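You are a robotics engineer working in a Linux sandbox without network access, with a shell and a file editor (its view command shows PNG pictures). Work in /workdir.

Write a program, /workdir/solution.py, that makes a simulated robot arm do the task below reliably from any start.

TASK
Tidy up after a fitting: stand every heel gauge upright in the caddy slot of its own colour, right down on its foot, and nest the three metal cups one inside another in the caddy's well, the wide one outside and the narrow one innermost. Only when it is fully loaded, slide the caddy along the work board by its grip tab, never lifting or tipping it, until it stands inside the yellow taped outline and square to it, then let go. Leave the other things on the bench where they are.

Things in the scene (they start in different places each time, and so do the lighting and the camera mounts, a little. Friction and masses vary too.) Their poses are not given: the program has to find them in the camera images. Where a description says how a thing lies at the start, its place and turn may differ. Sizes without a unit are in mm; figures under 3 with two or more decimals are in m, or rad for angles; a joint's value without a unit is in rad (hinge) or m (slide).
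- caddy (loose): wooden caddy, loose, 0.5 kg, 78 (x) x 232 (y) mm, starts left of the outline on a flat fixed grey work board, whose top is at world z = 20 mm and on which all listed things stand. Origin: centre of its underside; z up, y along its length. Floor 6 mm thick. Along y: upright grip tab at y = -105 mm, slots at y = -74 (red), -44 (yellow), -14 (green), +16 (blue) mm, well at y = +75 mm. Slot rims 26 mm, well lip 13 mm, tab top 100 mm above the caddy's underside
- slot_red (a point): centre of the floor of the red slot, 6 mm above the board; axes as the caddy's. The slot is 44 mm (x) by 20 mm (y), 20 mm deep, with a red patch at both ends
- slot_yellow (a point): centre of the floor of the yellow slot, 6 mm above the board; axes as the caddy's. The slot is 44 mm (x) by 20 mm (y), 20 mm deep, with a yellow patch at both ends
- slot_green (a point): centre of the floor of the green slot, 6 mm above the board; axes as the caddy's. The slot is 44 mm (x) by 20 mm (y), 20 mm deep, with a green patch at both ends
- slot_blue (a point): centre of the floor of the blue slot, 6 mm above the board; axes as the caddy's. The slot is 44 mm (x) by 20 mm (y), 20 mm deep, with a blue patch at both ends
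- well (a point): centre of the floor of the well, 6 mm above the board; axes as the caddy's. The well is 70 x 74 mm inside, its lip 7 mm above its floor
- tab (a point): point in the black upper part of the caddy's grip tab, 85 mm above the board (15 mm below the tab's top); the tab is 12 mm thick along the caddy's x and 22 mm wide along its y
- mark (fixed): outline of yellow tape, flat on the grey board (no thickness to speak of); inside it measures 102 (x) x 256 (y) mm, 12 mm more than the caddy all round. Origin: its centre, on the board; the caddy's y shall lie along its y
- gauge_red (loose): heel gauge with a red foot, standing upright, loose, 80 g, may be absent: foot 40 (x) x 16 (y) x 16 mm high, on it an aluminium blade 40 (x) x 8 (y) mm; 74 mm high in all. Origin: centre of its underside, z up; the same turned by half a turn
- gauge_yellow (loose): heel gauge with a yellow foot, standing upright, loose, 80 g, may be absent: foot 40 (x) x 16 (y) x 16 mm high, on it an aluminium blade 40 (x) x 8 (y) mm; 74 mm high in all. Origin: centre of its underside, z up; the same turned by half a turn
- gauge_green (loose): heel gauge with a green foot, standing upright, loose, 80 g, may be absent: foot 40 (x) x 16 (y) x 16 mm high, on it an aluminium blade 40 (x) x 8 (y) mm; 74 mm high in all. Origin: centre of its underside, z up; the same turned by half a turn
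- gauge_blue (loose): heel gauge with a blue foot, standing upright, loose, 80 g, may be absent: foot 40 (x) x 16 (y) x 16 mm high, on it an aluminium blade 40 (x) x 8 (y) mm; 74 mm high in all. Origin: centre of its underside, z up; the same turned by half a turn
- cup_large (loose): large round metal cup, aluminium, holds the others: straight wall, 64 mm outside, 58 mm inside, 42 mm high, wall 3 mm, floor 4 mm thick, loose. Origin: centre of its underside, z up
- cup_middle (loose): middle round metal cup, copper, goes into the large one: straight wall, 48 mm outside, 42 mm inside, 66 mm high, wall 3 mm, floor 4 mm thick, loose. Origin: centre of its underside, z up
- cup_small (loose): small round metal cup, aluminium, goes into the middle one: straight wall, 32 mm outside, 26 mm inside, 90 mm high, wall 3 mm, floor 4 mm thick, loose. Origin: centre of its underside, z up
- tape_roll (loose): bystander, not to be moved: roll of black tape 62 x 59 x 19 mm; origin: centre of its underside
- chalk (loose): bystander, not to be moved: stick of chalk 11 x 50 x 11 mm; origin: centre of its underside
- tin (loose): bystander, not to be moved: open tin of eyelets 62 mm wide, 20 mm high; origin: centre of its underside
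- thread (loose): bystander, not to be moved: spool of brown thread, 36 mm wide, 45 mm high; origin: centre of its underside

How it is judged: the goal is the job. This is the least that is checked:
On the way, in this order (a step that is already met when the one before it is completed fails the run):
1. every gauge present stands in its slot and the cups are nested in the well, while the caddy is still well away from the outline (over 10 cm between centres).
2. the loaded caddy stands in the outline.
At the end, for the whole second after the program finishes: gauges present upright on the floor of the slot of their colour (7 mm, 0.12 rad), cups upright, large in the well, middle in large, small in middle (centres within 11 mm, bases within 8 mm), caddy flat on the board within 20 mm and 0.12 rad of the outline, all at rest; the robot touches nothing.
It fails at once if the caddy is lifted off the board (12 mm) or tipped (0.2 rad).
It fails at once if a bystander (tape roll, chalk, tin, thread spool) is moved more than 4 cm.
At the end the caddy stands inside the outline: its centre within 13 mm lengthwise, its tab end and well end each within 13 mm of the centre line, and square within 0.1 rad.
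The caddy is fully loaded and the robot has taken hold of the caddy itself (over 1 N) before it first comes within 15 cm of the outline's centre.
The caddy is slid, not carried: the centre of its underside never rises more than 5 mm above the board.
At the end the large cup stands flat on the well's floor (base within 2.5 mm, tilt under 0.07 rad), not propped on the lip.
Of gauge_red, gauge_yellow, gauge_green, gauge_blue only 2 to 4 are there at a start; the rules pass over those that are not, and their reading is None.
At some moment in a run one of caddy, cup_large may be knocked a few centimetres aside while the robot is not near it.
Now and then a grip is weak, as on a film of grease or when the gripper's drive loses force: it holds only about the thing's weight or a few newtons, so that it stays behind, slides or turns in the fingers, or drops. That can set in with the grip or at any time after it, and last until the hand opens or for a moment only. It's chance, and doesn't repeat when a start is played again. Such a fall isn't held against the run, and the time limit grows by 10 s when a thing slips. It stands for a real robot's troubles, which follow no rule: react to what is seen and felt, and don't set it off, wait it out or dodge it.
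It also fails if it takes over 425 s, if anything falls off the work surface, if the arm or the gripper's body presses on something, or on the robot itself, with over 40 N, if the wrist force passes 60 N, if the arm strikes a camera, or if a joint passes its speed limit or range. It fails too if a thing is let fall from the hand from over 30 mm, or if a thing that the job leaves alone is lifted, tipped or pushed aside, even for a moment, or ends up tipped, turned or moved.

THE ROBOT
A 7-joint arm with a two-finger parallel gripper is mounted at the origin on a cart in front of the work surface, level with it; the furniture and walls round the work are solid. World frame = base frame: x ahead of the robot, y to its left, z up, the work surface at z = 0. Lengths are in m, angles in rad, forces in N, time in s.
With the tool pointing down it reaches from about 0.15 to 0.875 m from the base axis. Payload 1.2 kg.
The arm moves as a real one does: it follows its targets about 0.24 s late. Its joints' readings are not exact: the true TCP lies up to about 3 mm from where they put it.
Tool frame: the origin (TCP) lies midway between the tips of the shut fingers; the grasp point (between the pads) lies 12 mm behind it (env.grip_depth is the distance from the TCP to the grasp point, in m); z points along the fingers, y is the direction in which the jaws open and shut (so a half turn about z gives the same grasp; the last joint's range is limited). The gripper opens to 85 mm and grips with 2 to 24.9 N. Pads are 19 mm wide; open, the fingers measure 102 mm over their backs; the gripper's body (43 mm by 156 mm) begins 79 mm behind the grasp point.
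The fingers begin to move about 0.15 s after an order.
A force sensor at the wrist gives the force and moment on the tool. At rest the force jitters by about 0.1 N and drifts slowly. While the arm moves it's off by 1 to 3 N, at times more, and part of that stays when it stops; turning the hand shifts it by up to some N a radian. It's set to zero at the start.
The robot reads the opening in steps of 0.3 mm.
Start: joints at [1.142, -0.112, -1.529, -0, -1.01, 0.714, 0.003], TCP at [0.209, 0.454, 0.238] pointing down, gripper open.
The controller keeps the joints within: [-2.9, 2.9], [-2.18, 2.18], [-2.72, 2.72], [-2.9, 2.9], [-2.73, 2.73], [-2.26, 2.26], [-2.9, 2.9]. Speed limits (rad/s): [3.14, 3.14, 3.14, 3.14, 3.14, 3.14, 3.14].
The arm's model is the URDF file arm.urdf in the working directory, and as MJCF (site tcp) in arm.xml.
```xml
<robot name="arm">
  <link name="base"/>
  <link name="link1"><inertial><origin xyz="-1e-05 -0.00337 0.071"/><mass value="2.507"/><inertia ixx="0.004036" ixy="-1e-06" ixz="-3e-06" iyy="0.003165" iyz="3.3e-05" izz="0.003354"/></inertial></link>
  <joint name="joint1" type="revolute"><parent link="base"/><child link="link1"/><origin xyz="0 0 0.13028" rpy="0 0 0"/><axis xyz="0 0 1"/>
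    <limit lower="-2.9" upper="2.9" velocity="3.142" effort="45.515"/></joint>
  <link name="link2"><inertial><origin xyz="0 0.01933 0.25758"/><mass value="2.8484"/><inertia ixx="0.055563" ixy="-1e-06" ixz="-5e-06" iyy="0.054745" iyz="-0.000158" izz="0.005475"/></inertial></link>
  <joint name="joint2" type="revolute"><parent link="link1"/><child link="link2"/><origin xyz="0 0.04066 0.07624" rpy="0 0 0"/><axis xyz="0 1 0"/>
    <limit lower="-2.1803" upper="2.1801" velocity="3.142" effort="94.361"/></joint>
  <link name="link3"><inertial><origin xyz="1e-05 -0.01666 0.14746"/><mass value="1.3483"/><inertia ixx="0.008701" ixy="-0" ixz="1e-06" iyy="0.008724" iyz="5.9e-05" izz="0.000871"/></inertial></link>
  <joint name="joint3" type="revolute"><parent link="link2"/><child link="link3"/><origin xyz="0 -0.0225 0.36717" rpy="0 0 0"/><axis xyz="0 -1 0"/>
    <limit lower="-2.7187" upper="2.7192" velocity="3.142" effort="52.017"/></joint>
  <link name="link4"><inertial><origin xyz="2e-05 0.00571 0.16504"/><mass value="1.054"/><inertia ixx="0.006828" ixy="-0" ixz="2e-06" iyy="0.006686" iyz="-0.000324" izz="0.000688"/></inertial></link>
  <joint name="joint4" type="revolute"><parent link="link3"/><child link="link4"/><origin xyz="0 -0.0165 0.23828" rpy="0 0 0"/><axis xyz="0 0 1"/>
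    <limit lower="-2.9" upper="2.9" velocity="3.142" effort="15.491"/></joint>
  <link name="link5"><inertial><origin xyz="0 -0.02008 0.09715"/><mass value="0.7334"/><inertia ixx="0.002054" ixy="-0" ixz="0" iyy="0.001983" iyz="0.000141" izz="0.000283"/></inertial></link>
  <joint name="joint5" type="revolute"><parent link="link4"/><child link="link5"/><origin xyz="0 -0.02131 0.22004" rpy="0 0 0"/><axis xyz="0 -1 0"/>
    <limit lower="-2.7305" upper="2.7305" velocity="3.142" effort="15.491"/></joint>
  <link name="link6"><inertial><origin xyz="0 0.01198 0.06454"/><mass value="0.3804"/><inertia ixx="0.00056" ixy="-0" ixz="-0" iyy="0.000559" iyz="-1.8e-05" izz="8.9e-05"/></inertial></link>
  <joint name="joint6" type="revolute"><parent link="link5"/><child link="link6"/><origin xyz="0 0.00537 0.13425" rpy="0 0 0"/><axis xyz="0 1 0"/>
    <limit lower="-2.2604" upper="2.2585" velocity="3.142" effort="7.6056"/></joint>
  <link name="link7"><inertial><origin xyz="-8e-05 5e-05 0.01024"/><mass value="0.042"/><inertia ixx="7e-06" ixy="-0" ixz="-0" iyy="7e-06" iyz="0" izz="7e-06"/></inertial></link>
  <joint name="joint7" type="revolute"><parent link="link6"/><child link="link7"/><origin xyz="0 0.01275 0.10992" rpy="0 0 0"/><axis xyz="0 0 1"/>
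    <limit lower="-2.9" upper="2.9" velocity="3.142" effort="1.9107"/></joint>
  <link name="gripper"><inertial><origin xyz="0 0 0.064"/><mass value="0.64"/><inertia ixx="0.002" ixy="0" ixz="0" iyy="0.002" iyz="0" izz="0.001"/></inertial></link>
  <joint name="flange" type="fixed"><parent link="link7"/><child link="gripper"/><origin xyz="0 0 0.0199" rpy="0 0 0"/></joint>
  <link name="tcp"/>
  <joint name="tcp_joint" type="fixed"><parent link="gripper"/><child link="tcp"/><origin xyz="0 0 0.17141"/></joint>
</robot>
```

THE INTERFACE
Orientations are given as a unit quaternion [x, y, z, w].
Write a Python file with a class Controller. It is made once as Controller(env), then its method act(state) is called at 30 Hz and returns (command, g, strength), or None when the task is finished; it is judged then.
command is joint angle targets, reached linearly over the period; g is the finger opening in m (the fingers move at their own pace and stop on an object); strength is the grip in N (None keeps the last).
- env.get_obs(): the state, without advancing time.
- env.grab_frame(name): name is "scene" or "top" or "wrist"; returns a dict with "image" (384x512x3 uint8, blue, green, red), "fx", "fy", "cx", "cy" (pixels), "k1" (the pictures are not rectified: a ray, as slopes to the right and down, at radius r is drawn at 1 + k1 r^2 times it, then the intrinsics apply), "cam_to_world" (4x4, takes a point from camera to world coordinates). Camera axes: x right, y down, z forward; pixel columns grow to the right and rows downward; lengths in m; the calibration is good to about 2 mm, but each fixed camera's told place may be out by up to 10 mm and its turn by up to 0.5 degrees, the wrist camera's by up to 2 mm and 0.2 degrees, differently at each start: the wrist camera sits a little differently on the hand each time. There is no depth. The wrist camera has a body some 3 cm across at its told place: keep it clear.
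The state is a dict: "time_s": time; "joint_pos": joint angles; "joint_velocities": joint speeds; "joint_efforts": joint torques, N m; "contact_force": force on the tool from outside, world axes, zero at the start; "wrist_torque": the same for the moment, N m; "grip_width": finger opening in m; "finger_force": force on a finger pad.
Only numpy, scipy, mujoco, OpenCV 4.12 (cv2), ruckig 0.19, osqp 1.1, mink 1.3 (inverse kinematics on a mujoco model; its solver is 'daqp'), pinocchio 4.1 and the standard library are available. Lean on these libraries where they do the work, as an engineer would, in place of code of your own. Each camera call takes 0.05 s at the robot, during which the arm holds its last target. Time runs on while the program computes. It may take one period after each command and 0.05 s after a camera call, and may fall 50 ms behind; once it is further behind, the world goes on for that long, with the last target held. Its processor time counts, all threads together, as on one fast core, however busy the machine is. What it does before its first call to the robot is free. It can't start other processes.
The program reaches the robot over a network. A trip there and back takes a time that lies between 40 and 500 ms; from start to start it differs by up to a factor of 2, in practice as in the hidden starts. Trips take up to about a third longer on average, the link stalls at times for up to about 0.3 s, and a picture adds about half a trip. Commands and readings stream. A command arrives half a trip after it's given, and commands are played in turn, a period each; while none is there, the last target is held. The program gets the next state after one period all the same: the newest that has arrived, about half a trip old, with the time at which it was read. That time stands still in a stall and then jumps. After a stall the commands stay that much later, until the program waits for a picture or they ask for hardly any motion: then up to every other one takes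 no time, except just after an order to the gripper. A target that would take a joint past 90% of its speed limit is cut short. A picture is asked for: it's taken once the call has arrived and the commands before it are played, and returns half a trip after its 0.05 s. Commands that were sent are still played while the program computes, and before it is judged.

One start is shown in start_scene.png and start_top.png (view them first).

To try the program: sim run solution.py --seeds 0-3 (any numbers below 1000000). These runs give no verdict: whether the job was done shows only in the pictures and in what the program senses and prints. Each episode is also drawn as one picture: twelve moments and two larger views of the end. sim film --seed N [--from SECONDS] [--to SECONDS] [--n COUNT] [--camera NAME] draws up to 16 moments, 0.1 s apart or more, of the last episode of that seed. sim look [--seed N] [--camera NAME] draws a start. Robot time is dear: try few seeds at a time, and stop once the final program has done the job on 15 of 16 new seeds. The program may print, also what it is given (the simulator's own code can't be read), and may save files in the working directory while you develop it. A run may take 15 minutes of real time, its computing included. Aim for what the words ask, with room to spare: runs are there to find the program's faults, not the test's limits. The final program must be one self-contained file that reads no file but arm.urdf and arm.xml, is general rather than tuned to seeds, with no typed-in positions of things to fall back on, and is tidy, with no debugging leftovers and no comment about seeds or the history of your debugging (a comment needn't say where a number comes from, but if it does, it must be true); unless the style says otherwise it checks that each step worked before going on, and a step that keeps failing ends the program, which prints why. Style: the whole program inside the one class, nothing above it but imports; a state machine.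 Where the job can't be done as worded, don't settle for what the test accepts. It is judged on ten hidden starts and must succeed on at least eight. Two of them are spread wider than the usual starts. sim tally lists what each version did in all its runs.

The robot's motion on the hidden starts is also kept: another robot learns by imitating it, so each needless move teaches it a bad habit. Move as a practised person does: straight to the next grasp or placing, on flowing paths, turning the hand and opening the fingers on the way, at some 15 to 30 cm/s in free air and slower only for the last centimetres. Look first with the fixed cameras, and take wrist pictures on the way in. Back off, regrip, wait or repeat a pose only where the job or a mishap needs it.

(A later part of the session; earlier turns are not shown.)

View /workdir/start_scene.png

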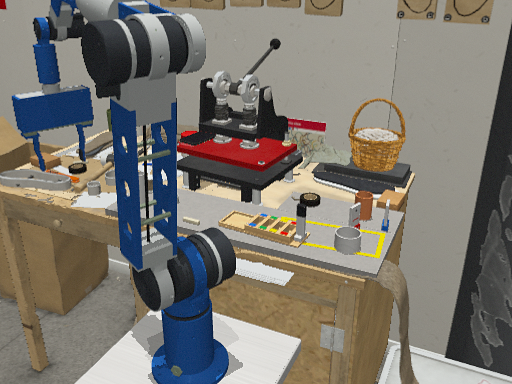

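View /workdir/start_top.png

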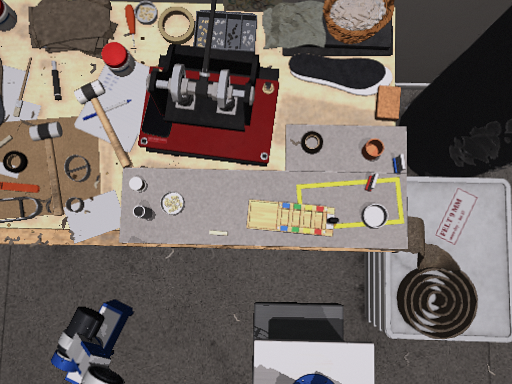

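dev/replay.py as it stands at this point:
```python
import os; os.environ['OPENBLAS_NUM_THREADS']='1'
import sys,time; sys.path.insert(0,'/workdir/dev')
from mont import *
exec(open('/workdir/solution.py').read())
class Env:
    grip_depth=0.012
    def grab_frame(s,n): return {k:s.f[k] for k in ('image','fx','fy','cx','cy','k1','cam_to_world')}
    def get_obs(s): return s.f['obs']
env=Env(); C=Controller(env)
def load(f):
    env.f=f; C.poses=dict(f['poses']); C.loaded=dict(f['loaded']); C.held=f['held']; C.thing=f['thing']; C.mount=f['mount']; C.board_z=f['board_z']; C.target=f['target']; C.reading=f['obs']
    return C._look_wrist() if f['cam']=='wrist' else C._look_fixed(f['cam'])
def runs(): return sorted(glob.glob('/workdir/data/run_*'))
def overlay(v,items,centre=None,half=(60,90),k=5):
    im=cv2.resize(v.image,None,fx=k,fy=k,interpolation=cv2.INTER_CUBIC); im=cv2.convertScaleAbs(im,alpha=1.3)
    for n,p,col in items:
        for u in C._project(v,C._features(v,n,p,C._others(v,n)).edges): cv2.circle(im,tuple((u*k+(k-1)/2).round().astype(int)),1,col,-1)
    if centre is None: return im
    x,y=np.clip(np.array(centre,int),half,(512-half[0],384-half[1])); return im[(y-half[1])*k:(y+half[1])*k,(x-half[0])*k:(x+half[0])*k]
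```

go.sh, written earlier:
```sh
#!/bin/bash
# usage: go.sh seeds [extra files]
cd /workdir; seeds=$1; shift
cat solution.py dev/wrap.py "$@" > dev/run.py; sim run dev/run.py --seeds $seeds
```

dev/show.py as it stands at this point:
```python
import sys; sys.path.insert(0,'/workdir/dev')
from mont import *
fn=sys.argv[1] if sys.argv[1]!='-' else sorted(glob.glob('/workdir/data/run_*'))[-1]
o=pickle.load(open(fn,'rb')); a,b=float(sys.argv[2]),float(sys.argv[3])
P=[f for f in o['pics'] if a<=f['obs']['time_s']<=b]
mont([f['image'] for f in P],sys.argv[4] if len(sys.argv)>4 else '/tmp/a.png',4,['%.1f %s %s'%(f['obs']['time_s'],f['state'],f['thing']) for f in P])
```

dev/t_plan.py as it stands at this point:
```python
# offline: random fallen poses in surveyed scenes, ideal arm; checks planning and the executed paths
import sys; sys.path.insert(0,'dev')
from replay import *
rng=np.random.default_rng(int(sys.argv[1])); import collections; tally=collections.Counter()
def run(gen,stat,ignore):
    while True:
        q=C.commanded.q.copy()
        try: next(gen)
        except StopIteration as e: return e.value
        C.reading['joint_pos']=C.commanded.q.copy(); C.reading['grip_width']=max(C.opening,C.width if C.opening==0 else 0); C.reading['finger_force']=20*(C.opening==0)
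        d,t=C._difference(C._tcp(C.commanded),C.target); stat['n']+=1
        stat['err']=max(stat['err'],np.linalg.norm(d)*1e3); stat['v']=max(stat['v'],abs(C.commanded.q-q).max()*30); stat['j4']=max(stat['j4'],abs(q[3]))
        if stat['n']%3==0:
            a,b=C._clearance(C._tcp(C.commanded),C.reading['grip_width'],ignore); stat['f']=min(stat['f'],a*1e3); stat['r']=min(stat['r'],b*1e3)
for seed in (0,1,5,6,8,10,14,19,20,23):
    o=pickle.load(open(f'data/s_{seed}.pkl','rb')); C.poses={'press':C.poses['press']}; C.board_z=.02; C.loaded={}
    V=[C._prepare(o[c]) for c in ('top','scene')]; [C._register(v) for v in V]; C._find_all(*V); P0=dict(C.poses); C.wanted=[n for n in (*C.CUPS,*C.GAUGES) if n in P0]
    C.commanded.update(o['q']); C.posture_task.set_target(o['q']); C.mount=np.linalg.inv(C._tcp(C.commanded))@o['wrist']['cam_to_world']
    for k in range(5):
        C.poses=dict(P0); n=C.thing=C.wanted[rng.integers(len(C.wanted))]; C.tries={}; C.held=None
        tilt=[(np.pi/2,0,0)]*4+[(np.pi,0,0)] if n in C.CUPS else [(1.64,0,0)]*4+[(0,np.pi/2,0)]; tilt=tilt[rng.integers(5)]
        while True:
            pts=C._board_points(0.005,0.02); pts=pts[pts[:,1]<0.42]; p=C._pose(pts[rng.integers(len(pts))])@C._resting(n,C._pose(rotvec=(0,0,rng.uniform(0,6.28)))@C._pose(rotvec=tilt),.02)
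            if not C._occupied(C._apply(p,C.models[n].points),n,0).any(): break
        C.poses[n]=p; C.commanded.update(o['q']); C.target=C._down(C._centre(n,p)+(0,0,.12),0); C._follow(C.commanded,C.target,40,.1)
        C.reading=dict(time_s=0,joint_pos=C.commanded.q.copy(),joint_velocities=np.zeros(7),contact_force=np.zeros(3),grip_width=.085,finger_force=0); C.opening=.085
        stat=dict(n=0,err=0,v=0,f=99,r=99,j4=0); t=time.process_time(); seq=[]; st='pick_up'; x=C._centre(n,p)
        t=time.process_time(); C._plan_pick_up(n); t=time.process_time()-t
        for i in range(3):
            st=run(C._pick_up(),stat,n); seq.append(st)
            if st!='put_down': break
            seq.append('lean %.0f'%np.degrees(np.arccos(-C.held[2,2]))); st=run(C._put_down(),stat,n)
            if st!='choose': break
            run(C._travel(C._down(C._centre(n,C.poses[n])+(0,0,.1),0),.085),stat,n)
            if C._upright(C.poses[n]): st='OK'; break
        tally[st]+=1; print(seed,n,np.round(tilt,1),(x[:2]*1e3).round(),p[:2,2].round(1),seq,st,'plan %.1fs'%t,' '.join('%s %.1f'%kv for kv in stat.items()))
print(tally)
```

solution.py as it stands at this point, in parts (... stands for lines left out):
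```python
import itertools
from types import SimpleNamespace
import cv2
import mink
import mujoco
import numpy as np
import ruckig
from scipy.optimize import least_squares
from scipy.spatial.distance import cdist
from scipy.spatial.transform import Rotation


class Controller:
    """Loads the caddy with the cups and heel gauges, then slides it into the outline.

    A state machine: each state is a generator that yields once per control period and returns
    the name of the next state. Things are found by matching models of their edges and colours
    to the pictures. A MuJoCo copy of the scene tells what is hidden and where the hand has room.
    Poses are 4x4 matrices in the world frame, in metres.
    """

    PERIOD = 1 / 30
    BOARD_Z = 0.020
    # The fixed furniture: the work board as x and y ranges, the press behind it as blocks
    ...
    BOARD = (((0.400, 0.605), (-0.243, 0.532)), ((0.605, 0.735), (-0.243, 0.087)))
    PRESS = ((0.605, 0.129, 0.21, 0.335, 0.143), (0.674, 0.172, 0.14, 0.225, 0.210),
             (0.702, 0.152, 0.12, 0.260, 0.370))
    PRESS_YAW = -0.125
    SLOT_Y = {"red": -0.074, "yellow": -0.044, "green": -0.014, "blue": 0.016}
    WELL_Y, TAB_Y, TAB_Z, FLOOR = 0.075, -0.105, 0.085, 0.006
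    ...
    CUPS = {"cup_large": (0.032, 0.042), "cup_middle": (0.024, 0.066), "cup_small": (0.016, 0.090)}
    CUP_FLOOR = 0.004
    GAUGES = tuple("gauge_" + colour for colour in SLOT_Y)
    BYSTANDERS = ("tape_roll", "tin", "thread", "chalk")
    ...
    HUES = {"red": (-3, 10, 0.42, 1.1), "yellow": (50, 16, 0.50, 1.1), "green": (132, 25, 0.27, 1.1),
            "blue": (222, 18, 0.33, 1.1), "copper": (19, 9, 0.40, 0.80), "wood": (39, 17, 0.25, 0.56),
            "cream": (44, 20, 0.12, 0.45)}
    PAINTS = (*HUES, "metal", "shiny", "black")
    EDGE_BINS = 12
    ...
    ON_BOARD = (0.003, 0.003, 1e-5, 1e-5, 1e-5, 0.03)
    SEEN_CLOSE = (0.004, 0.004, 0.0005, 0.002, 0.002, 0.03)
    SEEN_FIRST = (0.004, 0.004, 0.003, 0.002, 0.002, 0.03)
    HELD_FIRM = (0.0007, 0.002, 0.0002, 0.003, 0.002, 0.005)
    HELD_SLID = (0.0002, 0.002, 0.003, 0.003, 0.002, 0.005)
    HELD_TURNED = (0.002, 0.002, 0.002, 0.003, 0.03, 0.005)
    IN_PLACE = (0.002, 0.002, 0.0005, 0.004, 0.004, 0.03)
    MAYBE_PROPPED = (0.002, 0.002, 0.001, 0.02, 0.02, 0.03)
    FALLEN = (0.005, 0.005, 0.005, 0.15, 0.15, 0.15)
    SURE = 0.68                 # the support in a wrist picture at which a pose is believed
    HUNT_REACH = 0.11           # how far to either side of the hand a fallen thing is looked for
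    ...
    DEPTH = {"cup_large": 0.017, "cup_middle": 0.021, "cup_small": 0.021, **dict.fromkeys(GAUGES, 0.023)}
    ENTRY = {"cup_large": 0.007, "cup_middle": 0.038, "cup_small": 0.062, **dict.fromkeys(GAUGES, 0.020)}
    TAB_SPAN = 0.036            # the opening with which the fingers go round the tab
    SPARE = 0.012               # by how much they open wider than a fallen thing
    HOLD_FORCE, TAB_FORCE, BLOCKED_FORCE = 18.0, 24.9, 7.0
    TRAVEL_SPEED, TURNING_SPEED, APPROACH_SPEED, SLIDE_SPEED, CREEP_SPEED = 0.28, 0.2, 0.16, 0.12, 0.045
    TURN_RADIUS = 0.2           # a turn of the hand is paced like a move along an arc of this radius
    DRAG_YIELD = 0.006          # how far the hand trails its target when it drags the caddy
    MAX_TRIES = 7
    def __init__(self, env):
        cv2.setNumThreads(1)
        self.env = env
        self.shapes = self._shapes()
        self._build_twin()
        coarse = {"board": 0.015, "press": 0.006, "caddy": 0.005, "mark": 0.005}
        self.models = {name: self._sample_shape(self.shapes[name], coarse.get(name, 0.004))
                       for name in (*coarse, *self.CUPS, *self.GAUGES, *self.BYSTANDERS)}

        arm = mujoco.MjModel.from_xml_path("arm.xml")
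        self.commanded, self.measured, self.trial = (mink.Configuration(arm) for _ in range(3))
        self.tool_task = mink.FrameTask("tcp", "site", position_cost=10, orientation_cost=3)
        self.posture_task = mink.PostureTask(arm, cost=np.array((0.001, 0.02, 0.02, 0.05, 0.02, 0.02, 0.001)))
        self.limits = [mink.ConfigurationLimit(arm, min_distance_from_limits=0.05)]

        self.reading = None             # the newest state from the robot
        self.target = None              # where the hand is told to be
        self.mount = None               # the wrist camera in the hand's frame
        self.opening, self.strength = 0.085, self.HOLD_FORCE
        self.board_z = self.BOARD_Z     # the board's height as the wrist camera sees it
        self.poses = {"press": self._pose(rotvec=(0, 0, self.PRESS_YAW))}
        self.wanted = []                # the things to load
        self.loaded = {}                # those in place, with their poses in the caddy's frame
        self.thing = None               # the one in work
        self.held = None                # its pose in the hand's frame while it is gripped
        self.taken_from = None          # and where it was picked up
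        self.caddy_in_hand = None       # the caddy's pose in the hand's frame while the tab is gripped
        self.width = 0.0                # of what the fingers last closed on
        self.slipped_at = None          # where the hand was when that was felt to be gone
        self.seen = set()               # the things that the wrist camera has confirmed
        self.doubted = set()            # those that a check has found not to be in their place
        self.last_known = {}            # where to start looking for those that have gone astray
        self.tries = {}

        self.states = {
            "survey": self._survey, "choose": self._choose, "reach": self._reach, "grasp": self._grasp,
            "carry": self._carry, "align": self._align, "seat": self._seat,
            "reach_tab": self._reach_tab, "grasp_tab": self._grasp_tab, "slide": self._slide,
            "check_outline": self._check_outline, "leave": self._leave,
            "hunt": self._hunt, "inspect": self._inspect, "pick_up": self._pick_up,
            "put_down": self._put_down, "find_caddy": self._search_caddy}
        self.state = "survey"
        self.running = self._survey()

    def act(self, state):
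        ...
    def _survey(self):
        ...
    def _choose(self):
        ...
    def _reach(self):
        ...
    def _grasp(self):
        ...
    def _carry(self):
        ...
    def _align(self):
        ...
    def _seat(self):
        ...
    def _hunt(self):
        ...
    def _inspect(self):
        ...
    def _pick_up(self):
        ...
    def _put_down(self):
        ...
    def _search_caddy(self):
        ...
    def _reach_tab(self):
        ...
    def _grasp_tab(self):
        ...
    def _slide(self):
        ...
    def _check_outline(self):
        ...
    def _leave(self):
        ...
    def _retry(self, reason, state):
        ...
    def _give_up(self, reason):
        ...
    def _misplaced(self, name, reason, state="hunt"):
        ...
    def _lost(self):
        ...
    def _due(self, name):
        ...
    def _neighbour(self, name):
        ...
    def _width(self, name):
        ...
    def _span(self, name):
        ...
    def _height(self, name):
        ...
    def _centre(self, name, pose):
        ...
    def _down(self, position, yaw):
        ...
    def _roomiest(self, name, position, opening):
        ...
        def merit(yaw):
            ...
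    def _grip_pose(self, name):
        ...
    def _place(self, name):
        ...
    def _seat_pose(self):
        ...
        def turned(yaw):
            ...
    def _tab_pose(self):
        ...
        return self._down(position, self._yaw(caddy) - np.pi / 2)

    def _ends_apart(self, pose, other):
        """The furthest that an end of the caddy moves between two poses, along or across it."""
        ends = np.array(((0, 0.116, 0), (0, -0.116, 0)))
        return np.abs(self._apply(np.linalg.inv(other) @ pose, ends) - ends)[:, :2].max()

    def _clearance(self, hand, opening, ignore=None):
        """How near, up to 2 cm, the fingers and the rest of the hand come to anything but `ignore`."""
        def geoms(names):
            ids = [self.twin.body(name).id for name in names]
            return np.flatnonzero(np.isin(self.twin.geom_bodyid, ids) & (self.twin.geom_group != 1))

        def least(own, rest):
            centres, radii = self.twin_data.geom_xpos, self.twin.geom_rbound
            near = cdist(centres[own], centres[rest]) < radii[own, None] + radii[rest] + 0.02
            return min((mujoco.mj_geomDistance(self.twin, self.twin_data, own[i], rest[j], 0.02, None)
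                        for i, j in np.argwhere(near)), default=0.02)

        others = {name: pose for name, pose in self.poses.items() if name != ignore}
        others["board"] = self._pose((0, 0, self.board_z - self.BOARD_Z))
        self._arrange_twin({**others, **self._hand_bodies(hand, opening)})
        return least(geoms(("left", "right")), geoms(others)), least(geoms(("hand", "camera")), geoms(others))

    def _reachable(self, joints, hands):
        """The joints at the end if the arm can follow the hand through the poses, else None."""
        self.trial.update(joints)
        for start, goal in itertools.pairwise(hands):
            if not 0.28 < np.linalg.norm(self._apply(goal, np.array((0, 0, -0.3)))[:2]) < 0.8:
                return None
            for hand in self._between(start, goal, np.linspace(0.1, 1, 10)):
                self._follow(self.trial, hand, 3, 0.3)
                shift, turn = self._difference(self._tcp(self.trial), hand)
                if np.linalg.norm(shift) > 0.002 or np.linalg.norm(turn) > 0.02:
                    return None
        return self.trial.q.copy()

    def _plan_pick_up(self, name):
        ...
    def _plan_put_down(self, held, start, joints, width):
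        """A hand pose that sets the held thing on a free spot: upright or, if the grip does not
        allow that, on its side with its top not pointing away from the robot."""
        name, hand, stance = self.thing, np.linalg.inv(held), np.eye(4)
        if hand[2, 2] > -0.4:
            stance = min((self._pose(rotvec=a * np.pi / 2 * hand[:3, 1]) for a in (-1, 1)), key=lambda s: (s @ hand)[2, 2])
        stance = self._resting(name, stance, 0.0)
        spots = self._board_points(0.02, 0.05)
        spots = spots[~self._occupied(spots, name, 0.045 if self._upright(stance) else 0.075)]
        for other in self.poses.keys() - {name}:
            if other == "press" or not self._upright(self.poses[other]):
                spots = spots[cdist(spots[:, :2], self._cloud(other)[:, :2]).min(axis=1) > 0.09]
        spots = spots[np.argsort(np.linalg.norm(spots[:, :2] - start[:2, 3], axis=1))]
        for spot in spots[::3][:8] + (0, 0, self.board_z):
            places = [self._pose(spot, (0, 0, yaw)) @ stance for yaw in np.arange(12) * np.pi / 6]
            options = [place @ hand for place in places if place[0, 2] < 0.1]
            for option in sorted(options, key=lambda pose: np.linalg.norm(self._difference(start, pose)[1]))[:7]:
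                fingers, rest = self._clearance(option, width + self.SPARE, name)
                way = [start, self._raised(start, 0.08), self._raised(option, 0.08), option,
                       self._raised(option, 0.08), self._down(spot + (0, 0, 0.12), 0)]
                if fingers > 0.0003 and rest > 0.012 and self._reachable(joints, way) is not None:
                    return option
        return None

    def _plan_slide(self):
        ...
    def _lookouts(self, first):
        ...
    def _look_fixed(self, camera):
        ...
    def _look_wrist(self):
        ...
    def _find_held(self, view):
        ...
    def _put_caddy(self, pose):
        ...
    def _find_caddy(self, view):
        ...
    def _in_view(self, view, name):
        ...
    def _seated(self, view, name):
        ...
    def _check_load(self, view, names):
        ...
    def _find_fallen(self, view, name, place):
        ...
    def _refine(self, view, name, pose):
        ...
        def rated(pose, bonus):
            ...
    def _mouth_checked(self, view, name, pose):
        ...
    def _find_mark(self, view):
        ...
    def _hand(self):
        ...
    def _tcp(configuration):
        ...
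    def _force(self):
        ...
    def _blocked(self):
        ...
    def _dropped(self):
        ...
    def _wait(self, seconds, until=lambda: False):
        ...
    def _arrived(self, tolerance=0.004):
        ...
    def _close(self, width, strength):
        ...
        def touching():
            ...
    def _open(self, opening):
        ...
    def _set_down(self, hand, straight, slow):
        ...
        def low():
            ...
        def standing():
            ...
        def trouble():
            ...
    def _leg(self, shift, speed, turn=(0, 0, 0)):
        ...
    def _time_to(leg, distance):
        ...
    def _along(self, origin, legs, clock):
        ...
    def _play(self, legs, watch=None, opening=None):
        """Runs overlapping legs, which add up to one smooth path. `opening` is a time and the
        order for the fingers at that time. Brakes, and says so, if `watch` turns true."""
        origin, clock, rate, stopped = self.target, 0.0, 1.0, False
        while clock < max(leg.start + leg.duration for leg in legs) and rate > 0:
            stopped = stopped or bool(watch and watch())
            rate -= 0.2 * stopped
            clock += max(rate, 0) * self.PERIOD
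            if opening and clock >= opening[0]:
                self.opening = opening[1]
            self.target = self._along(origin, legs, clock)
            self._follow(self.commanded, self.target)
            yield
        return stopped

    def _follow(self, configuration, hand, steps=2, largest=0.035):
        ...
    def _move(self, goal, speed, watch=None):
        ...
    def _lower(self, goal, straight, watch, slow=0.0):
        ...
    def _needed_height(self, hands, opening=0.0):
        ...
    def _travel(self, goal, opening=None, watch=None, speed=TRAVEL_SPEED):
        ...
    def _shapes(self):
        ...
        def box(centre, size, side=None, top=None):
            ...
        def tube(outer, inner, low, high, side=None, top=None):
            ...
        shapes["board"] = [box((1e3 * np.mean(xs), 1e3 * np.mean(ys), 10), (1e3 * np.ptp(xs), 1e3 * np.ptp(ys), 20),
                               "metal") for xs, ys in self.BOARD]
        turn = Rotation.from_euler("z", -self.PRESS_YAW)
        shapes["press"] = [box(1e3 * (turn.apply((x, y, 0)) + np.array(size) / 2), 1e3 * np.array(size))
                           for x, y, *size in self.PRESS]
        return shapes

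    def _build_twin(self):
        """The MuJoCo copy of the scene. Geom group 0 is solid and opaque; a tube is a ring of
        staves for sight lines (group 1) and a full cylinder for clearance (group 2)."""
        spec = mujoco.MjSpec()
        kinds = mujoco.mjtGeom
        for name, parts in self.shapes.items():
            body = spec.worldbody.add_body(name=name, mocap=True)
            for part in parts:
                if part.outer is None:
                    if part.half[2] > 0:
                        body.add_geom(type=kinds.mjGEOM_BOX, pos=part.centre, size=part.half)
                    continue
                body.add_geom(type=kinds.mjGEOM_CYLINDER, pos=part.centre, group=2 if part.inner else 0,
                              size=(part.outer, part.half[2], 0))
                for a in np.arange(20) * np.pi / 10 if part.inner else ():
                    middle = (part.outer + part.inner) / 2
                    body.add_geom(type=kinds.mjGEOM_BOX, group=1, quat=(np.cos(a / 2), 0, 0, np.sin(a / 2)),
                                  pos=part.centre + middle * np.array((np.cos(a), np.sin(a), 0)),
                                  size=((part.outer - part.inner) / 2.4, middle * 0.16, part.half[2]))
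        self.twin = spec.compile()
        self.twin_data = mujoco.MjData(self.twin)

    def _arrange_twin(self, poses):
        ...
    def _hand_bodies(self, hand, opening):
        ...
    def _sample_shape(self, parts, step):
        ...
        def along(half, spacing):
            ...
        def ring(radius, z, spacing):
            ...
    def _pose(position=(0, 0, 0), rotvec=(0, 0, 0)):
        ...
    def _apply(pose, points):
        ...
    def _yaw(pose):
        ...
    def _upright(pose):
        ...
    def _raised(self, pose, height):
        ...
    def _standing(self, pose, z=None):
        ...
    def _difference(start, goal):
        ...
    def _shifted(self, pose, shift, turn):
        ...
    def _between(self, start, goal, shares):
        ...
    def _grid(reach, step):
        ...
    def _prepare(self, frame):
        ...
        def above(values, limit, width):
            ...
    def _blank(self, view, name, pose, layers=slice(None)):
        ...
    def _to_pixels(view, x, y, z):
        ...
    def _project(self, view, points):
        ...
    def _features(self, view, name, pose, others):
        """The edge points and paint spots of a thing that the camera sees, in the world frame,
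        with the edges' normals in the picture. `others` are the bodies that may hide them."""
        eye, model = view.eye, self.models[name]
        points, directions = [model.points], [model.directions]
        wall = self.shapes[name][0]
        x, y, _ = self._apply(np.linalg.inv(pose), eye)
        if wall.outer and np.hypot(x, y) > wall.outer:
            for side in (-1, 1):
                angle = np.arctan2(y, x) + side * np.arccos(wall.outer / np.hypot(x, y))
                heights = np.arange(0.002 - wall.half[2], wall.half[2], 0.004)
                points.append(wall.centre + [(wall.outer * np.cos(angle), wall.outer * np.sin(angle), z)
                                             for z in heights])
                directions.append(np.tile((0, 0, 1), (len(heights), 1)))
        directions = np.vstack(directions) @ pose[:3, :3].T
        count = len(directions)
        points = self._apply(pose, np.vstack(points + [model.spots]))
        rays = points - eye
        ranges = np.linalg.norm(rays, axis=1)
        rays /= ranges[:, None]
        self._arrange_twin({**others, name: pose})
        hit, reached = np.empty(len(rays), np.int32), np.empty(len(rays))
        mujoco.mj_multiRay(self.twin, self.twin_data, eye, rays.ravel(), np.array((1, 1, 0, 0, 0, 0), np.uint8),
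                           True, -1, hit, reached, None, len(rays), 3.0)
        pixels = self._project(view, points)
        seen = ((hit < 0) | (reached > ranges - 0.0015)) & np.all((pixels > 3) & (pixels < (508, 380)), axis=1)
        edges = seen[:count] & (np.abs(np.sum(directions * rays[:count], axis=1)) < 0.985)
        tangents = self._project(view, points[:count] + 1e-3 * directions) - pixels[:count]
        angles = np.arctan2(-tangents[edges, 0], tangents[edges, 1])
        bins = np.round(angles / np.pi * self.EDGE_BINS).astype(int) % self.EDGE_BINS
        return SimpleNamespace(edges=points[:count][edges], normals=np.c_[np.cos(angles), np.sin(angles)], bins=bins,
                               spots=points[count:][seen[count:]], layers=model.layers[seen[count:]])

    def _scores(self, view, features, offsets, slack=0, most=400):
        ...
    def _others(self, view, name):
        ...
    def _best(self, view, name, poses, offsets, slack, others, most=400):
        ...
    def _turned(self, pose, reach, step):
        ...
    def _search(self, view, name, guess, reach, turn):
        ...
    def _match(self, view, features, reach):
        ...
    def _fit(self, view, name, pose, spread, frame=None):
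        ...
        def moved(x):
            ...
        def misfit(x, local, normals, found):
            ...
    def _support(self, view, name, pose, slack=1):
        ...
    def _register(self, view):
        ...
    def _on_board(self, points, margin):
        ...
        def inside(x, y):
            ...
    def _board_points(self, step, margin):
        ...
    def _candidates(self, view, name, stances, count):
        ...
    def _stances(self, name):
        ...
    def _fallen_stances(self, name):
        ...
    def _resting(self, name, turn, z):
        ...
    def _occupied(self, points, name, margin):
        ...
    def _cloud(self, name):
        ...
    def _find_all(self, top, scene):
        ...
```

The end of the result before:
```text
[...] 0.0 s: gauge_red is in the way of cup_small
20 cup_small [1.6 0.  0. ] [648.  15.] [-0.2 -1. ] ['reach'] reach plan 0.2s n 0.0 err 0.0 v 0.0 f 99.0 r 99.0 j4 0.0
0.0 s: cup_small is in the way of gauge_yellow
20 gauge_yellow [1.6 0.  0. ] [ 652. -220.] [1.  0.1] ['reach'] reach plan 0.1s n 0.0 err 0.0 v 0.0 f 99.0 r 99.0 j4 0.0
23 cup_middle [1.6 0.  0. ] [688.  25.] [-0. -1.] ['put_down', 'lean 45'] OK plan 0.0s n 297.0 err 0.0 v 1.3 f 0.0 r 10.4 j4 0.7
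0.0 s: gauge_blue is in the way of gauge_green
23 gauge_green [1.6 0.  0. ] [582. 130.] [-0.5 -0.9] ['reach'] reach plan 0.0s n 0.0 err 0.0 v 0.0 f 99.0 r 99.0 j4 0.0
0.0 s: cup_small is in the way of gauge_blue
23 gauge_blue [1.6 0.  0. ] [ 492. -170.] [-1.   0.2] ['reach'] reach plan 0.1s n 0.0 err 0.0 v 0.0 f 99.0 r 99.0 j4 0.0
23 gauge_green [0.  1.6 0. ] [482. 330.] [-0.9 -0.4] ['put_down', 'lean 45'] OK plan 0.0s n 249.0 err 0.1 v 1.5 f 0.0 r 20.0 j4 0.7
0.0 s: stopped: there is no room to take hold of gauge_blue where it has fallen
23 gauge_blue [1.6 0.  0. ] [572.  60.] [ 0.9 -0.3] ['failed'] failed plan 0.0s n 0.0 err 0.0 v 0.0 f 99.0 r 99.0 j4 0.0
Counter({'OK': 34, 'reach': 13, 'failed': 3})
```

```bash
cd /workdir; python - <<'E'
import mujoco,numpy as np
from scipy.spatial.transform import Rotation as R
m=mujoco.MjModel.from_xml_string('<mujoco><worldbody><geom type="box" size=".1 .39 .01"/><body mocap="true"><geom type="box" size=".0095 .004 .0155"/><geom type="cylinder" size=".035 .04"/></body></worldbody></mujoco>');d=mujoco.MjData(m)
rng=np.random.default_rng(0)
for g in (1,2):
  for dm in (0.02,0.1,1.0):
    bad=0
    for i in range(3000):
        r=R.from_euler('zyz',[rng.integers(4)*np.pi/2,rng.integers(12)*np.pi/12,rng.uniform(0,6)]); M=r.as_matrix()
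        ext=np.abs(M[2])@m.geom_size[1] if g==1 else .04*abs(M[2,2])+.035*np.hypot(*M[2,:2]); gap=rng.uniform(0.001,0.05)
        d.mocap_pos[0]=rng.uniform(-.04,.04),rng.uniform(-.3,.3),.01+ext+gap; d.mocap_quat[0]=r.as_quat(scalar_first=True); mujoco.mj_kinematics(m,d)
        bad+=abs(mujoco.mj_geomDistance(m,d,g,0,dm,None)-min(gap,dm))>3e-4
    print(g,dm,bad)
E
python - <<'E'
import sys; sys.path.insert(0,'/workdir/dev')
src=open('/workdir/dev/t_plan.py').read().replace("for seed in (0,1,5,6,8,10,14,19,20,23)","for seed in (0,)")
from replay import *
import collections
real=mujoco.mj_geomDistance; cnt=collections.Counter()
def gd(m,d,a,b,x,f):
    r=real(m,d,a,b,x,f)
    if r==0: cnt[(m.body(m.geom_bodyid[a]).name,m.geom_type[a],m.body(m.geom_bodyid[b]).name,m.geom_type[b])]+=1
    cnt['all']+=1
    return r
mujoco.mj_geomDistance=gd; sys.argv=['',0]; exec(src); print(cnt)
E
```

```text
1 0.02 138
1 0.1 310
1 1.0 309
2 0.02 0
2 0.1 0
2 1.0 0
0.0 s: gauge_red is in the way of gauge_green
0 gauge_green [1.6 0.  0. ] [528. -90.] [ 0.1 -1. ] ['reach'] reach plan 0.1s n 0.0 err 0.0 v 0.0 f 99.0 r 99.0 j4 0.0
0.0 s: cup_large is in the way of cup_middle
0 cup_middle [3.1 0.  0. ] [548. 344.] [-0.  0.] ['reach'] reach plan 0.2s n 0.0 err 0.0 v 0.0 f 99.0 r 99.0 j4 0.0
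0 gauge_yellow [1.6 0.  0. ] [ 468. -136.] [-0.3  1. ] ['put_down', 'lean 60'] OK plan 0.0s n 291.0 err 0.0 v 1.7 f 0.0 r 0.0 j4 0.7
0 cup_large [1.6 0.  0. ] [422.  15.] [ 0.2 -1. ] ['put_down', 'lean 60'] OK plan 0.0s n 347.0 err 0.0 v 1.3 f 0.0 r 19.6 j4 1.1
0 cup_small [1.6 0.  0. ] [ 462. -160.] [-0.9  0.5] ['put_down', 'lean 60'] OK plan 0.1s n 272.0 err 0.0 v 1.2 f 0.0 r 0.0 j4 0.2
Counter({'OK': 3, 'reach': 2})
Counter({'all': 39199, ('left', np.int32(6), 'board', np.int32(6)): 86, ('right', np.int32(6), 'board', np.int32(6)): 82, ('left', np.int32(6), 'press', np.int32(6)): 26, ('right', np.int32(6), 'gauge_yellow', np.int32(6)): 24, ('hand', np.int32(6), 'gauge_yellow', np.int32(6)): 18, ('right', np.int32(6), 'press', np.int32(6)): 18, ('left', np.int32(6), 'gauge_yellow', np.int32(6)): 15, ('hand', np.int32(6), 'press', np.int32(6)): 14, ('camera', np.int32(6), 'press', np.int32(6)): 14, ('camera', np.int32(6), 'caddy', np.int32(6)): 10, ('left', np.int32(6), 'gauge_green', np.int32(6)): 10, ('right', np.int32(6), 'gauge_green', np.int32(6)): 10, ('hand', np.int32(6), 'gauge_green', np.int32(6)): 9, ('hand', np.int32(6), 'caddy', np.int32(6)): 8, ('left', np.int32(6), 'gauge_red', np.int32(6)): 6, ('right', np.int32(6), 'gauge_red', np.int32(6)): 6, ('left', np.int32(6), 'gauge_blue', np.int32(6)): 4, ('right', np.int32(6), 'caddy', np.int32(6)): 4, ('hand', np.int32(6), 'gauge_red', np.int32(6)): 2, ('right', np.int32(6), 'gauge_blue', np.int32(6)): 2, ('hand', np.int32(6), 'gauge_blue', np.int32(6)): 2})
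```

```bash
cd /workdir; python - <<'E'
exec(open('dev/ed.py').read())
between("    def _clearance(","    def _reachable(",'''    def _gap(self, points, name, pose):
        """The least distance from the points to a body (tubes taken as solid); negative inside."""
        local, gaps = self._apply(np.linalg.inv(pose), points), []
        for part in self.shapes[name]:
            beyond = np.abs(local - part.centre) - part.half
            if part.outer:
                beyond = np.c_[np.linalg.norm(local[:, :2], axis=1) - part.outer, beyond[:, 2]]
            gaps.append(np.linalg.norm(np.maximum(beyond, 0), axis=1) + np.minimum(beyond.max(axis=1), 0))
        return np.min(gaps, initial=1.0)

    def _clearance(self, hand, opening, ignore=None):
        """How near the fingers, and the rest of the hand, come to anything but `ignore`."""
        cloud = np.vstack([self._cloud(name) for name in self.poses.keys() - {ignore, "mark"}])
        gaps = {}
        for name, pose in self._hand_bodies(hand, opening).items():
            own = self._apply(pose, self.models[name].points)
            near = np.all((cloud > own.min(axis=0) - 0.03) & (cloud < own.max(axis=0) + 0.03), axis=1)
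            gaps[name] = min(self._gap(cloud[near], name, pose), self._gap(own, "press", self.poses["press"]),
                             own[:, 2].min() - self.board_z)
            if name in ("left", "right") and ignore != "caddy":
                gaps[name] = min(gaps[name], self._gap(own, "caddy", self.poses["caddy"]))
        return min(gaps["left"], gaps["right"]), min(gaps["hand"], gaps["camera"])

''')
rep('''coarse = {"board": 0.015, "press": 0.006, "caddy": 0.005, "mark": 0.005}''','''coarse = {"board": 0.015, "press": 0.006, "caddy": 0.005, "mark": 0.005,
                  "hand": 0.012, "camera": 0.006, "left": 0.002, "right": 0.002}''')
between("    def _build_twin(","        self.twin = spec",'''    def _build_twin(self):
        """The MuJoCo copy of the scene, for sight lines. A hollow tube is a ring of staves."""
        spec, box = mujoco.MjSpec(), mujoco.mjtGeom.mjGEOM_BOX
        for name, parts in self.shapes.items():
            body = spec.worldbody.add_body(name=name, mocap=True)
            for part in parts:
                if part.outer and part.inner:
                    middle, wall = (part.outer + part.inner) / 2, part.outer - part.inner
                    for a in np.arange(20) * np.pi / 10:
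                        body.add_geom(type=box, pos=part.centre + middle * np.array((np.cos(a), np.sin(a), 0)),
                                      quat=(np.cos(a / 2), 0, 0, np.sin(a / 2)),
                                      size=(wall / 2.4, middle * 0.16, part.half[2]))
                elif part.outer:
                    body.add_geom(type=mujoco.mjtGeom.mjGEOM_CYLINDER, pos=part.centre, size=(part.outer, part.half[2], 0))
                elif part.half[2]:
                    body.add_geom(type=box, pos=part.centre, size=part.half)
''')
rep('''rays.ravel(), np.array((1, 1, 0, 0, 0, 0), np.uint8),
                           True, -1, hit, reached, None, len(rays), 3.0)''','''rays.ravel(), None, True, -1,
                           hit, reached, None, len(rays), 3.0)''')
rep('''            if name in ("left", "right") and ignore != "caddy":''','''            if name in ("left", "right"):''')
rep("tells what is hidden and where the hand has room.","tells what is hidden from a camera.")
rep('''            clock += max(rate, 0) * self.PERIOD
''','''            keeping_up = np.linalg.norm((self._tcp(self.commanded) - self.target)[:3, 3]) < 0.001
            clock += max(rate, 0) * self.PERIOD * (1 if keeping_up else 0.3)
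''')
rep('''Brakes, and says so, if `watch` turns true."""''','''Slows where the joints cannot keep up. Brakes, and
        says so, if `watch` turns true."""''')
save()
E
python dev/t_plan.py 0 | grep -v "s: "
```

```text
0 gauge_green [1.6 0.  0. ] [528. -90.] [ 0.1 -1. ] ['reach'] reach plan 0.3s n 0.0 err 0.0 v 0.0 f 99.0 r 99.0 j4 0.0
0 cup_middle [3.1 0.  0. ] [548. 344.] [-0.  0.] ['reach'] reach plan 0.6s n 0.0 err 0.0 v 0.0 f 99.0 r 99.0 j4 0.0
0 gauge_yellow [1.6 0.  0. ] [ 468. -136.] [-0.3  1. ] ['put_down', 'lean 60'] OK plan 0.2s n 305.0 err 0.1 v 1.9 f 0.9 r 14.2 j4 0.7
0 cup_large [1.6 0.  0. ] [422.  15.] [ 0.2 -1. ] ['put_down', 'lean 60'] OK plan 0.2s n 307.0 err 0.1 v 2.0 f 2.4 r 16.4 j4 0.9
0 cup_small [1.6 0.  0. ] [ 462. -160.] [-0.9  0.5] ['put_down', 'lean 60'] OK plan 0.2s n 272.0 err 0.0 v 1.2 f 1.2 r 9.7 j4 0.2
1 gauge_red [1.6 0.  0. ] [572. 250.] [-0.9  0.4] ['put_down', 'lean 60'] OK plan 0.1s n 320.0 err 0.1 v 1.8 f 2.6 r 8.9 j4 1.1
1 gauge_blue [0.  1.6 0. ] [572. 115.] [-0.4 -0.9] ['put_down', 'lean 60'] OK plan 0.2s n 369.0 err 0.9 v 2.1 f 4.5 r 10.1 j4 1.3
1 gauge_yellow [1.6 0.  0. ] [ 478. -155.] [-0.2  1. ] ['put_down', 'lean 90', 'put_down', 'lean 60'] OK plan 0.1s n 580.0 err 0.0 v 1.4 f 2.1 r 11.3 j4 0.8
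1 cup_small [1.6 0.  0. ] [518. -15.] [-0.6 -0.8] ['put_down', 'lean 60'] OK plan 0.1s n 317.0 err 0.0 v 1.7 f 1.2 r 10.3 j4 1.0
1 gauge_red [1.6 0.  0. ] [498. 365.] [0.8 0.6] ['put_down', 'lean 90', 'put_down', 'lean 90', 'put_down', 'lean 90'] choose plan 0.2s n 754.0 err 0.0 v 1.4 f -3.4 r 18.3 j4 0.0
5 gauge_yellow [1.6 0.  0. ] [ 678. -100.] [-0.6  0.8] ['reach'] reach plan 0.2s n 0.0 err 0.0 v 0.0 f 99.0 r 99.0 j4 0.0
5 cup_small [1.6 0.  0. ] [428. -55.] [0.6 0.8] ['put_down', 'lean 90', 'put_down', 'lean 45'] OK plan 0.5s n 549.0 err 0.0 v 1.5 f -0.4 r 14.7 j4 0.8
5 cup_small [3.1 0.  0. ] [652. -95.] [-0.  0.] ['put_down', 'lean 135', 'put_down', 'lean 60'] OK plan 0.0s n 556.0 err 1.3 v 2.1 f -6.4 r 12.3 j4 0.9
5 cup_middle [1.6 0.  0. ] [ 633. -196.] [ 0.8 -0.6] ['put_down', 'lean 60'] OK plan 0.3s n 301.0 err 1.1 v 2.1 f 8.7 r 18.5 j4 1.4
5 gauge_blue [1.6 0.  0. ] [528. 330.] [ 1.  -0.1] ['reach'] reach plan 0.2s n 0.0 err 0.0 v 0.0 f 99.0 r 99.0 j4 0.0
6 gauge_green [1.6 0.  0. ] [ 442. -196.] [0.6 0.8] ['put_down', 'lean 90', 'put_down', 'lean 45'] OK plan 0.1s n 644.0 err 0.0 v 1.4 f -3.4 r 16.2 j4 0.9
6 gauge_blue [1.6 0.  0. ] [ 678. -180.] [1.  0.3] ['put_down', 'lean 90', 'put_down', 'lean 45'] OK plan 0.1s n 664.0 err 0.0 v 1.4 f -3.4 r 16.2 j4 0.9
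6 gauge_blue [1.6 0.  0. ] [562. 324.] [-0.4 -0.9] ['reach'] reach plan 0.2s n 0.0 err 0.0 v 0.0 f 99.0 r 99.0 j4 0.0
6 cup_middle [1.6 0.  0. ] [452. 100.] [0.4 0.9] ['put_down', 'lean 45'] OK plan 0.1s n 277.0 err 0.1 v 1.9 f 1.2 r 42.9 j4 0.6
6 gauge_red [0.  1.6 0. ] [ 458. -126.] [-0.9  0.5] ['put_down', 'lean 60'] OK plan 0.1s n 357.0 err 4.7 v 2.1 f 4.5 r 38.5 j4 1.4
8 cup_small [3.1 0.  0. ] [432. 380.] [-0. -0.] ['reach'] reach plan 0.9s n 0.0 err 0.0 v 0.0 f 99.0 r 99.0 j4 0.0
8 cup_small [1.6 0.  0. ] [578. -85.] [-1.   0.2] ['put_down', 'lean 45'] OK plan 0.0s n 268.0 err 0.1 v 1.2 f 2.1 r 13.8 j4 0.4
8 gauge_yellow [0.  1.6 0. ] [442. 365.] [0.8 0.7] ['put_down', 'lean 60'] OK plan 0.1s n 308.0 err 1.9 v 2.1 f 4.5 r 11.3 j4 1.1
8 cup_large [1.6 0.  0. ] [448. 304.] [-0.3 -1. ] ['put_down', 'lean 45'] OK plan 0.0s n 342.0 err 0.1 v 2.1 f 3.6 r 38.0 j4 0.9
8 cup_small [1.6 0.  0. ] [568.  30.] [-0.6 -0.8] ['reach'] reach plan 0.8s n 0.0 err 0.0 v 0.0 f 99.0 r 99.0 j4 0.0
10 gauge_blue [1.6 0.  0. ] [698. -65.] [-0.9 -0.3] ['put_down', 'lean 60'] OK plan 0.1s n 299.0 err 0.0 v 1.6 f 2.6 r 11.8 j4 1.2
10 cup_middle [1.6 0.  0. ] [528. 355.] [1.  0.1] ['failed'] failed plan 0.9s n 0.0 err 0.0 v 0.0 f 99.0 r 99.0 j4 0.0
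10 cup_small [1.6 0.  0. ] [438. 124.] [-0.4 -0.9] ['put_down', 'lean 90', 'put_down', 'lean 45'] OK plan 0.6s n 579.0 err 0.0 v 1.9 f -3.2 r 16.7 j4 0.7
10 gauge_red [1.6 0.  0. ] [ 702. -206.] [-1.   0.1] ['put_down', 'lean 60'] OK plan 0.1s n 277.0 err 0.1 v 1.4 f 2.6 r 16.5 j4 0.8
10 cup_middle [1.6 0.  0. ] [428.  25.] [-1.   0.2] ['put_down', 'lean 60'] OK plan 0.1s n 283.0 err 0.0 v 1.2 f -1.2 r 5.4 j4 0.7
14 cup_large [1.6 0.  0. ] [ 588. -215.] [-1. -0.] ['put_down', 'lean 45'] OK plan 0.1s n 278.0 err 0.1 v 1.9 f 3.6 r 37.9 j4 0.9
14 cup_large [1.6 0.  0. ] [473. 334.] [ 0.4 -0.9] ['put_down', 'lean 45'] OK plan 0.1s n 333.0 err 0.0 v 1.4 f 3.6 r 14.5 j4 0.7
14 gauge_green [1.6 0.  0. ] [608. -55.] [-0.2 -1. ] ['reach'] reach plan 0.2s n 0.0 err 0.0 v 0.0 f 99.0 r 99.0 j4 0.0
14 cup_large [1.6 0.  0. ] [ 528. -115.] [ 0.7 -0.7] ['put_down', 'lean 45'] OK plan 0.1s n 344.0 err 0.0 v 1.3 f 3.6 r 7.6 j4 0.8
14 cup_middle [1.6 0.  0. ] [473. -80.] [-0.5  0.9] ['put_down', 'lean 30'] OK plan 0.1s n 304.0 err 0.1 v 1.8 f 13.4 r 12.2 j4 1.1
19 gauge_green [1.6 0.  0. ] [552. 215.] [-0.4  0.9] ['put_down', 'lean 60'] OK plan 0.1s n 304.0 err 0.1 v 1.3 f 2.6 r 13.4 j4 1.3
19 gauge_green [1.6 0.  0. ] [502. 290.] [0.6 0.8] ['put_down', 'lean 90', 'put_down', 'lean 60'] OK plan 0.1s n 583.0 err 0.1 v 1.4 f -3.4 r 15.1 j4 1.3
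19 cup_large [3.1 0.  0. ] [ 482. -200.] [0. 0.] ['put_down', 'lean 135', 'put_down', 'lean 45'] OK plan 0.0s n 608.0 err 0.1 v 1.9 f 0.8 r 23.9 j4 0.9
19 gauge_green [0.  1.6 0. ] [ 442. -165.] [-0.7  0.8] ['put_down', 'lean 90', 'put_down', 'lean 60'] OK plan 0.1s n 565.0 err 0.0 v 1.8 f 0.5 r 10.9 j4 0.5
19 cup_large [1.6 0.  0. ] [ 622. -186.] [-0.8  0.6] ['put_down', 'lean 45'] OK plan 0.0s n 285.0 err 0.5 v 2.1 f 3.6 r 37.9 j4 0.9
20 gauge_red [1.6 0.  0. ] [478. 380.] [-0.3 -0.9] ['put_down', 'lean 60'] OK plan 0.2s n 327.0 err 0.0 v 1.7 f 0.9 r 20.0 j4 0.8
20 gauge_yellow [1.6 0.  0. ] [ 538. -160.] [-0.8 -0.7] ['put_down', 'lean 60'] OK plan 0.1s n 316.0 err 0.0 v 1.6 f 1.1 r 16.4 j4 0.7
20 cup_small [1.6 0.  0. ] [588.  10.] [0.4 0.9] ['reach'] reach plan 0.8s n 0.0 err 0.0 v 0.0 f 99.0 r 99.0 j4 0.0
20 cup_small [1.6 0.  0. ] [648.  15.] [-0.2 -1. ] ['reach'] reach plan 0.8s n 0.0 err 0.0 v 0.0 f 99.0 r 99.0 j4 0.0
20 gauge_yellow [1.6 0.  0. ] [ 652. -220.] [1.  0.1] ['reach'] reach plan 0.2s n 0.0 err 0.0 v 0.0 f 99.0 r 99.0 j4 0.0
23 cup_middle [1.6 0.  0. ] [688.  25.] [-0. -1.] ['put_down', 'lean 45'] OK plan 0.1s n 297.0 err 0.0 v 1.3 f 8.8 r 10.6 j4 0.7
23 gauge_green [1.6 0.  0. ] [582. 130.] [-0.5 -0.9] ['reach'] reach plan 0.2s n 0.0 err 0.0 v 0.0 f 99.0 r 99.0 j4 0.0
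23 gauge_blue [1.6 0.  0. ] [ 492. -170.] [-1.   0.2] ['reach'] reach plan 0.2s n 0.0 err 0.0 v 0.0 f 99.0 r 99.0 j4 0.0
23 gauge_green [0.  1.6 0. ] [482. 330.] [-0.9 -0.4] ['put_down', 'lean 45'] OK plan 0.0s n 249.0 err 0.1 v 1.5 f 4.5 r 22.9 j4 0.7
23 gauge_blue [1.6 0.  0. ] [572.  60.] [ 0.9 -0.3] ['put_down', 'lean 60'] OK plan 0.1s n 377.0 err 0.1 v 1.5 f 1.3 r 10.2 j4 1.0
Counter({'OK': 35, 'reach': 13, 'choose': 1, 'failed': 1})
```

```bash
cd /workdir; python - <<'E'
exec(open('dev/ed.py').read())
rep("if place[0, 2] < 0.1]","if self._upright(place) or place[0, 2] < -0.4]")
rep("on its side with its top not pointing away from the robot.","on its side with its top towards the robot, where a leaning hand has room.")
save()
E
python dev/t_plan.py 0 | tail -1;python dev/t_plan.py 1 | grep -E "failed|choose|Counter"; (dev/go.sh 5 dev/drop.py dev/c1.py); (dev/go.sh 6 dev/drop.py dev/c2.py)
```

```text
Counter({'OK': 34, 'reach': 13, 'choose': 2, 'failed': 1})
0 cup_large [3.1 0.  0. ] [482. 205.] [0. 0.] ['failed'] failed plan 0.8s n 0.0 err 0.0 v 0.0 f 99.0 r 99.0 j4 0.0
5 cup_middle [3.1 0.  0. ] [438. 115.] [-0.  0.] ['failed'] failed plan 0.8s n 0.0 err 0.0 v 0.0 f 99.0 r 99.0 j4 0.0
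14 gauge_green [1.6 0.  0. ] [633.  15.] [ 0.7 -0.7] ['put_down', 'lean 90', 'put_down', 'lean 90', 'put_down', 'lean 90'] choose plan 0.1s n 658.0 err 0.0 v 1.3 f -3.4 r 11.6 j4 0.1
19 gauge_yellow [1.6 0.  0. ] [ 462. -176.] [0.6 0.8] ['put_down', 'lean 90', 'put_down', 'lean 90', 'put_down', 'lean 90'] choose plan 0.1s n 684.0 err 0.0 v 1.4 f -3.4 r 35.4 j4 0.1
19 gauge_green [1.6 0.  0. ] [572. 155.] [ 1.  -0.3] ['failed'] failed plan 0.2s n 0.0 err 0.0 v 0.0 f 99.0 r 99.0 j4 0.0
Counter({'OK': 32, 'reach': 13, 'failed': 3, 'choose': 2})
seed 5: stopped at 83.66 s: the force at the wrist passed 60 N (83.66 s, 4.47 s of it while the program computed)
  peaks (forces smoothed over 0.04 s; joint_speed as a share of its limit): {'wrist_N': 60.27, 'joint_speed': 0.61}
  printed:
    36.5 s: gauge_red slipped out of the fingers
    52.8 s: gauge_red slipped out of the fingers
    80.2 s: gauge_yellow slipped out of the fingers
seed 5 drawn, picture: /workdir/pics/film_22_5.png
1 run
seed 6: ran (114.97 s, 5.43 s of it while the program computed)
  peaks (forces smoothed over 0.04 s; joint_speed as a share of its limit): {'wrist_N': 12.51, 'joint_speed': 0.42}
  printed:
    9.4 s: cup_large slipped out of the fingers
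    16.8 s: cup_middle slipped out of the fingers
    39.5 s: no firm grip on cup_middle
    44.2 s: no firm grip on cup_middle
    48.8 s: cup_middle or the caddy has shifted
    58.5 s: cup_small slipped out of the fingers
    113.3 s: the caddy stands in the outline with cup_large, cup_middle, cup_small, gauge_red, gauge_yellow, gauge_green, gauge_blue
    data/run_1799228203_e8de.pkl
seed 6 drawn, picture: /workdir/pics/film_23_6.png
1 run
```

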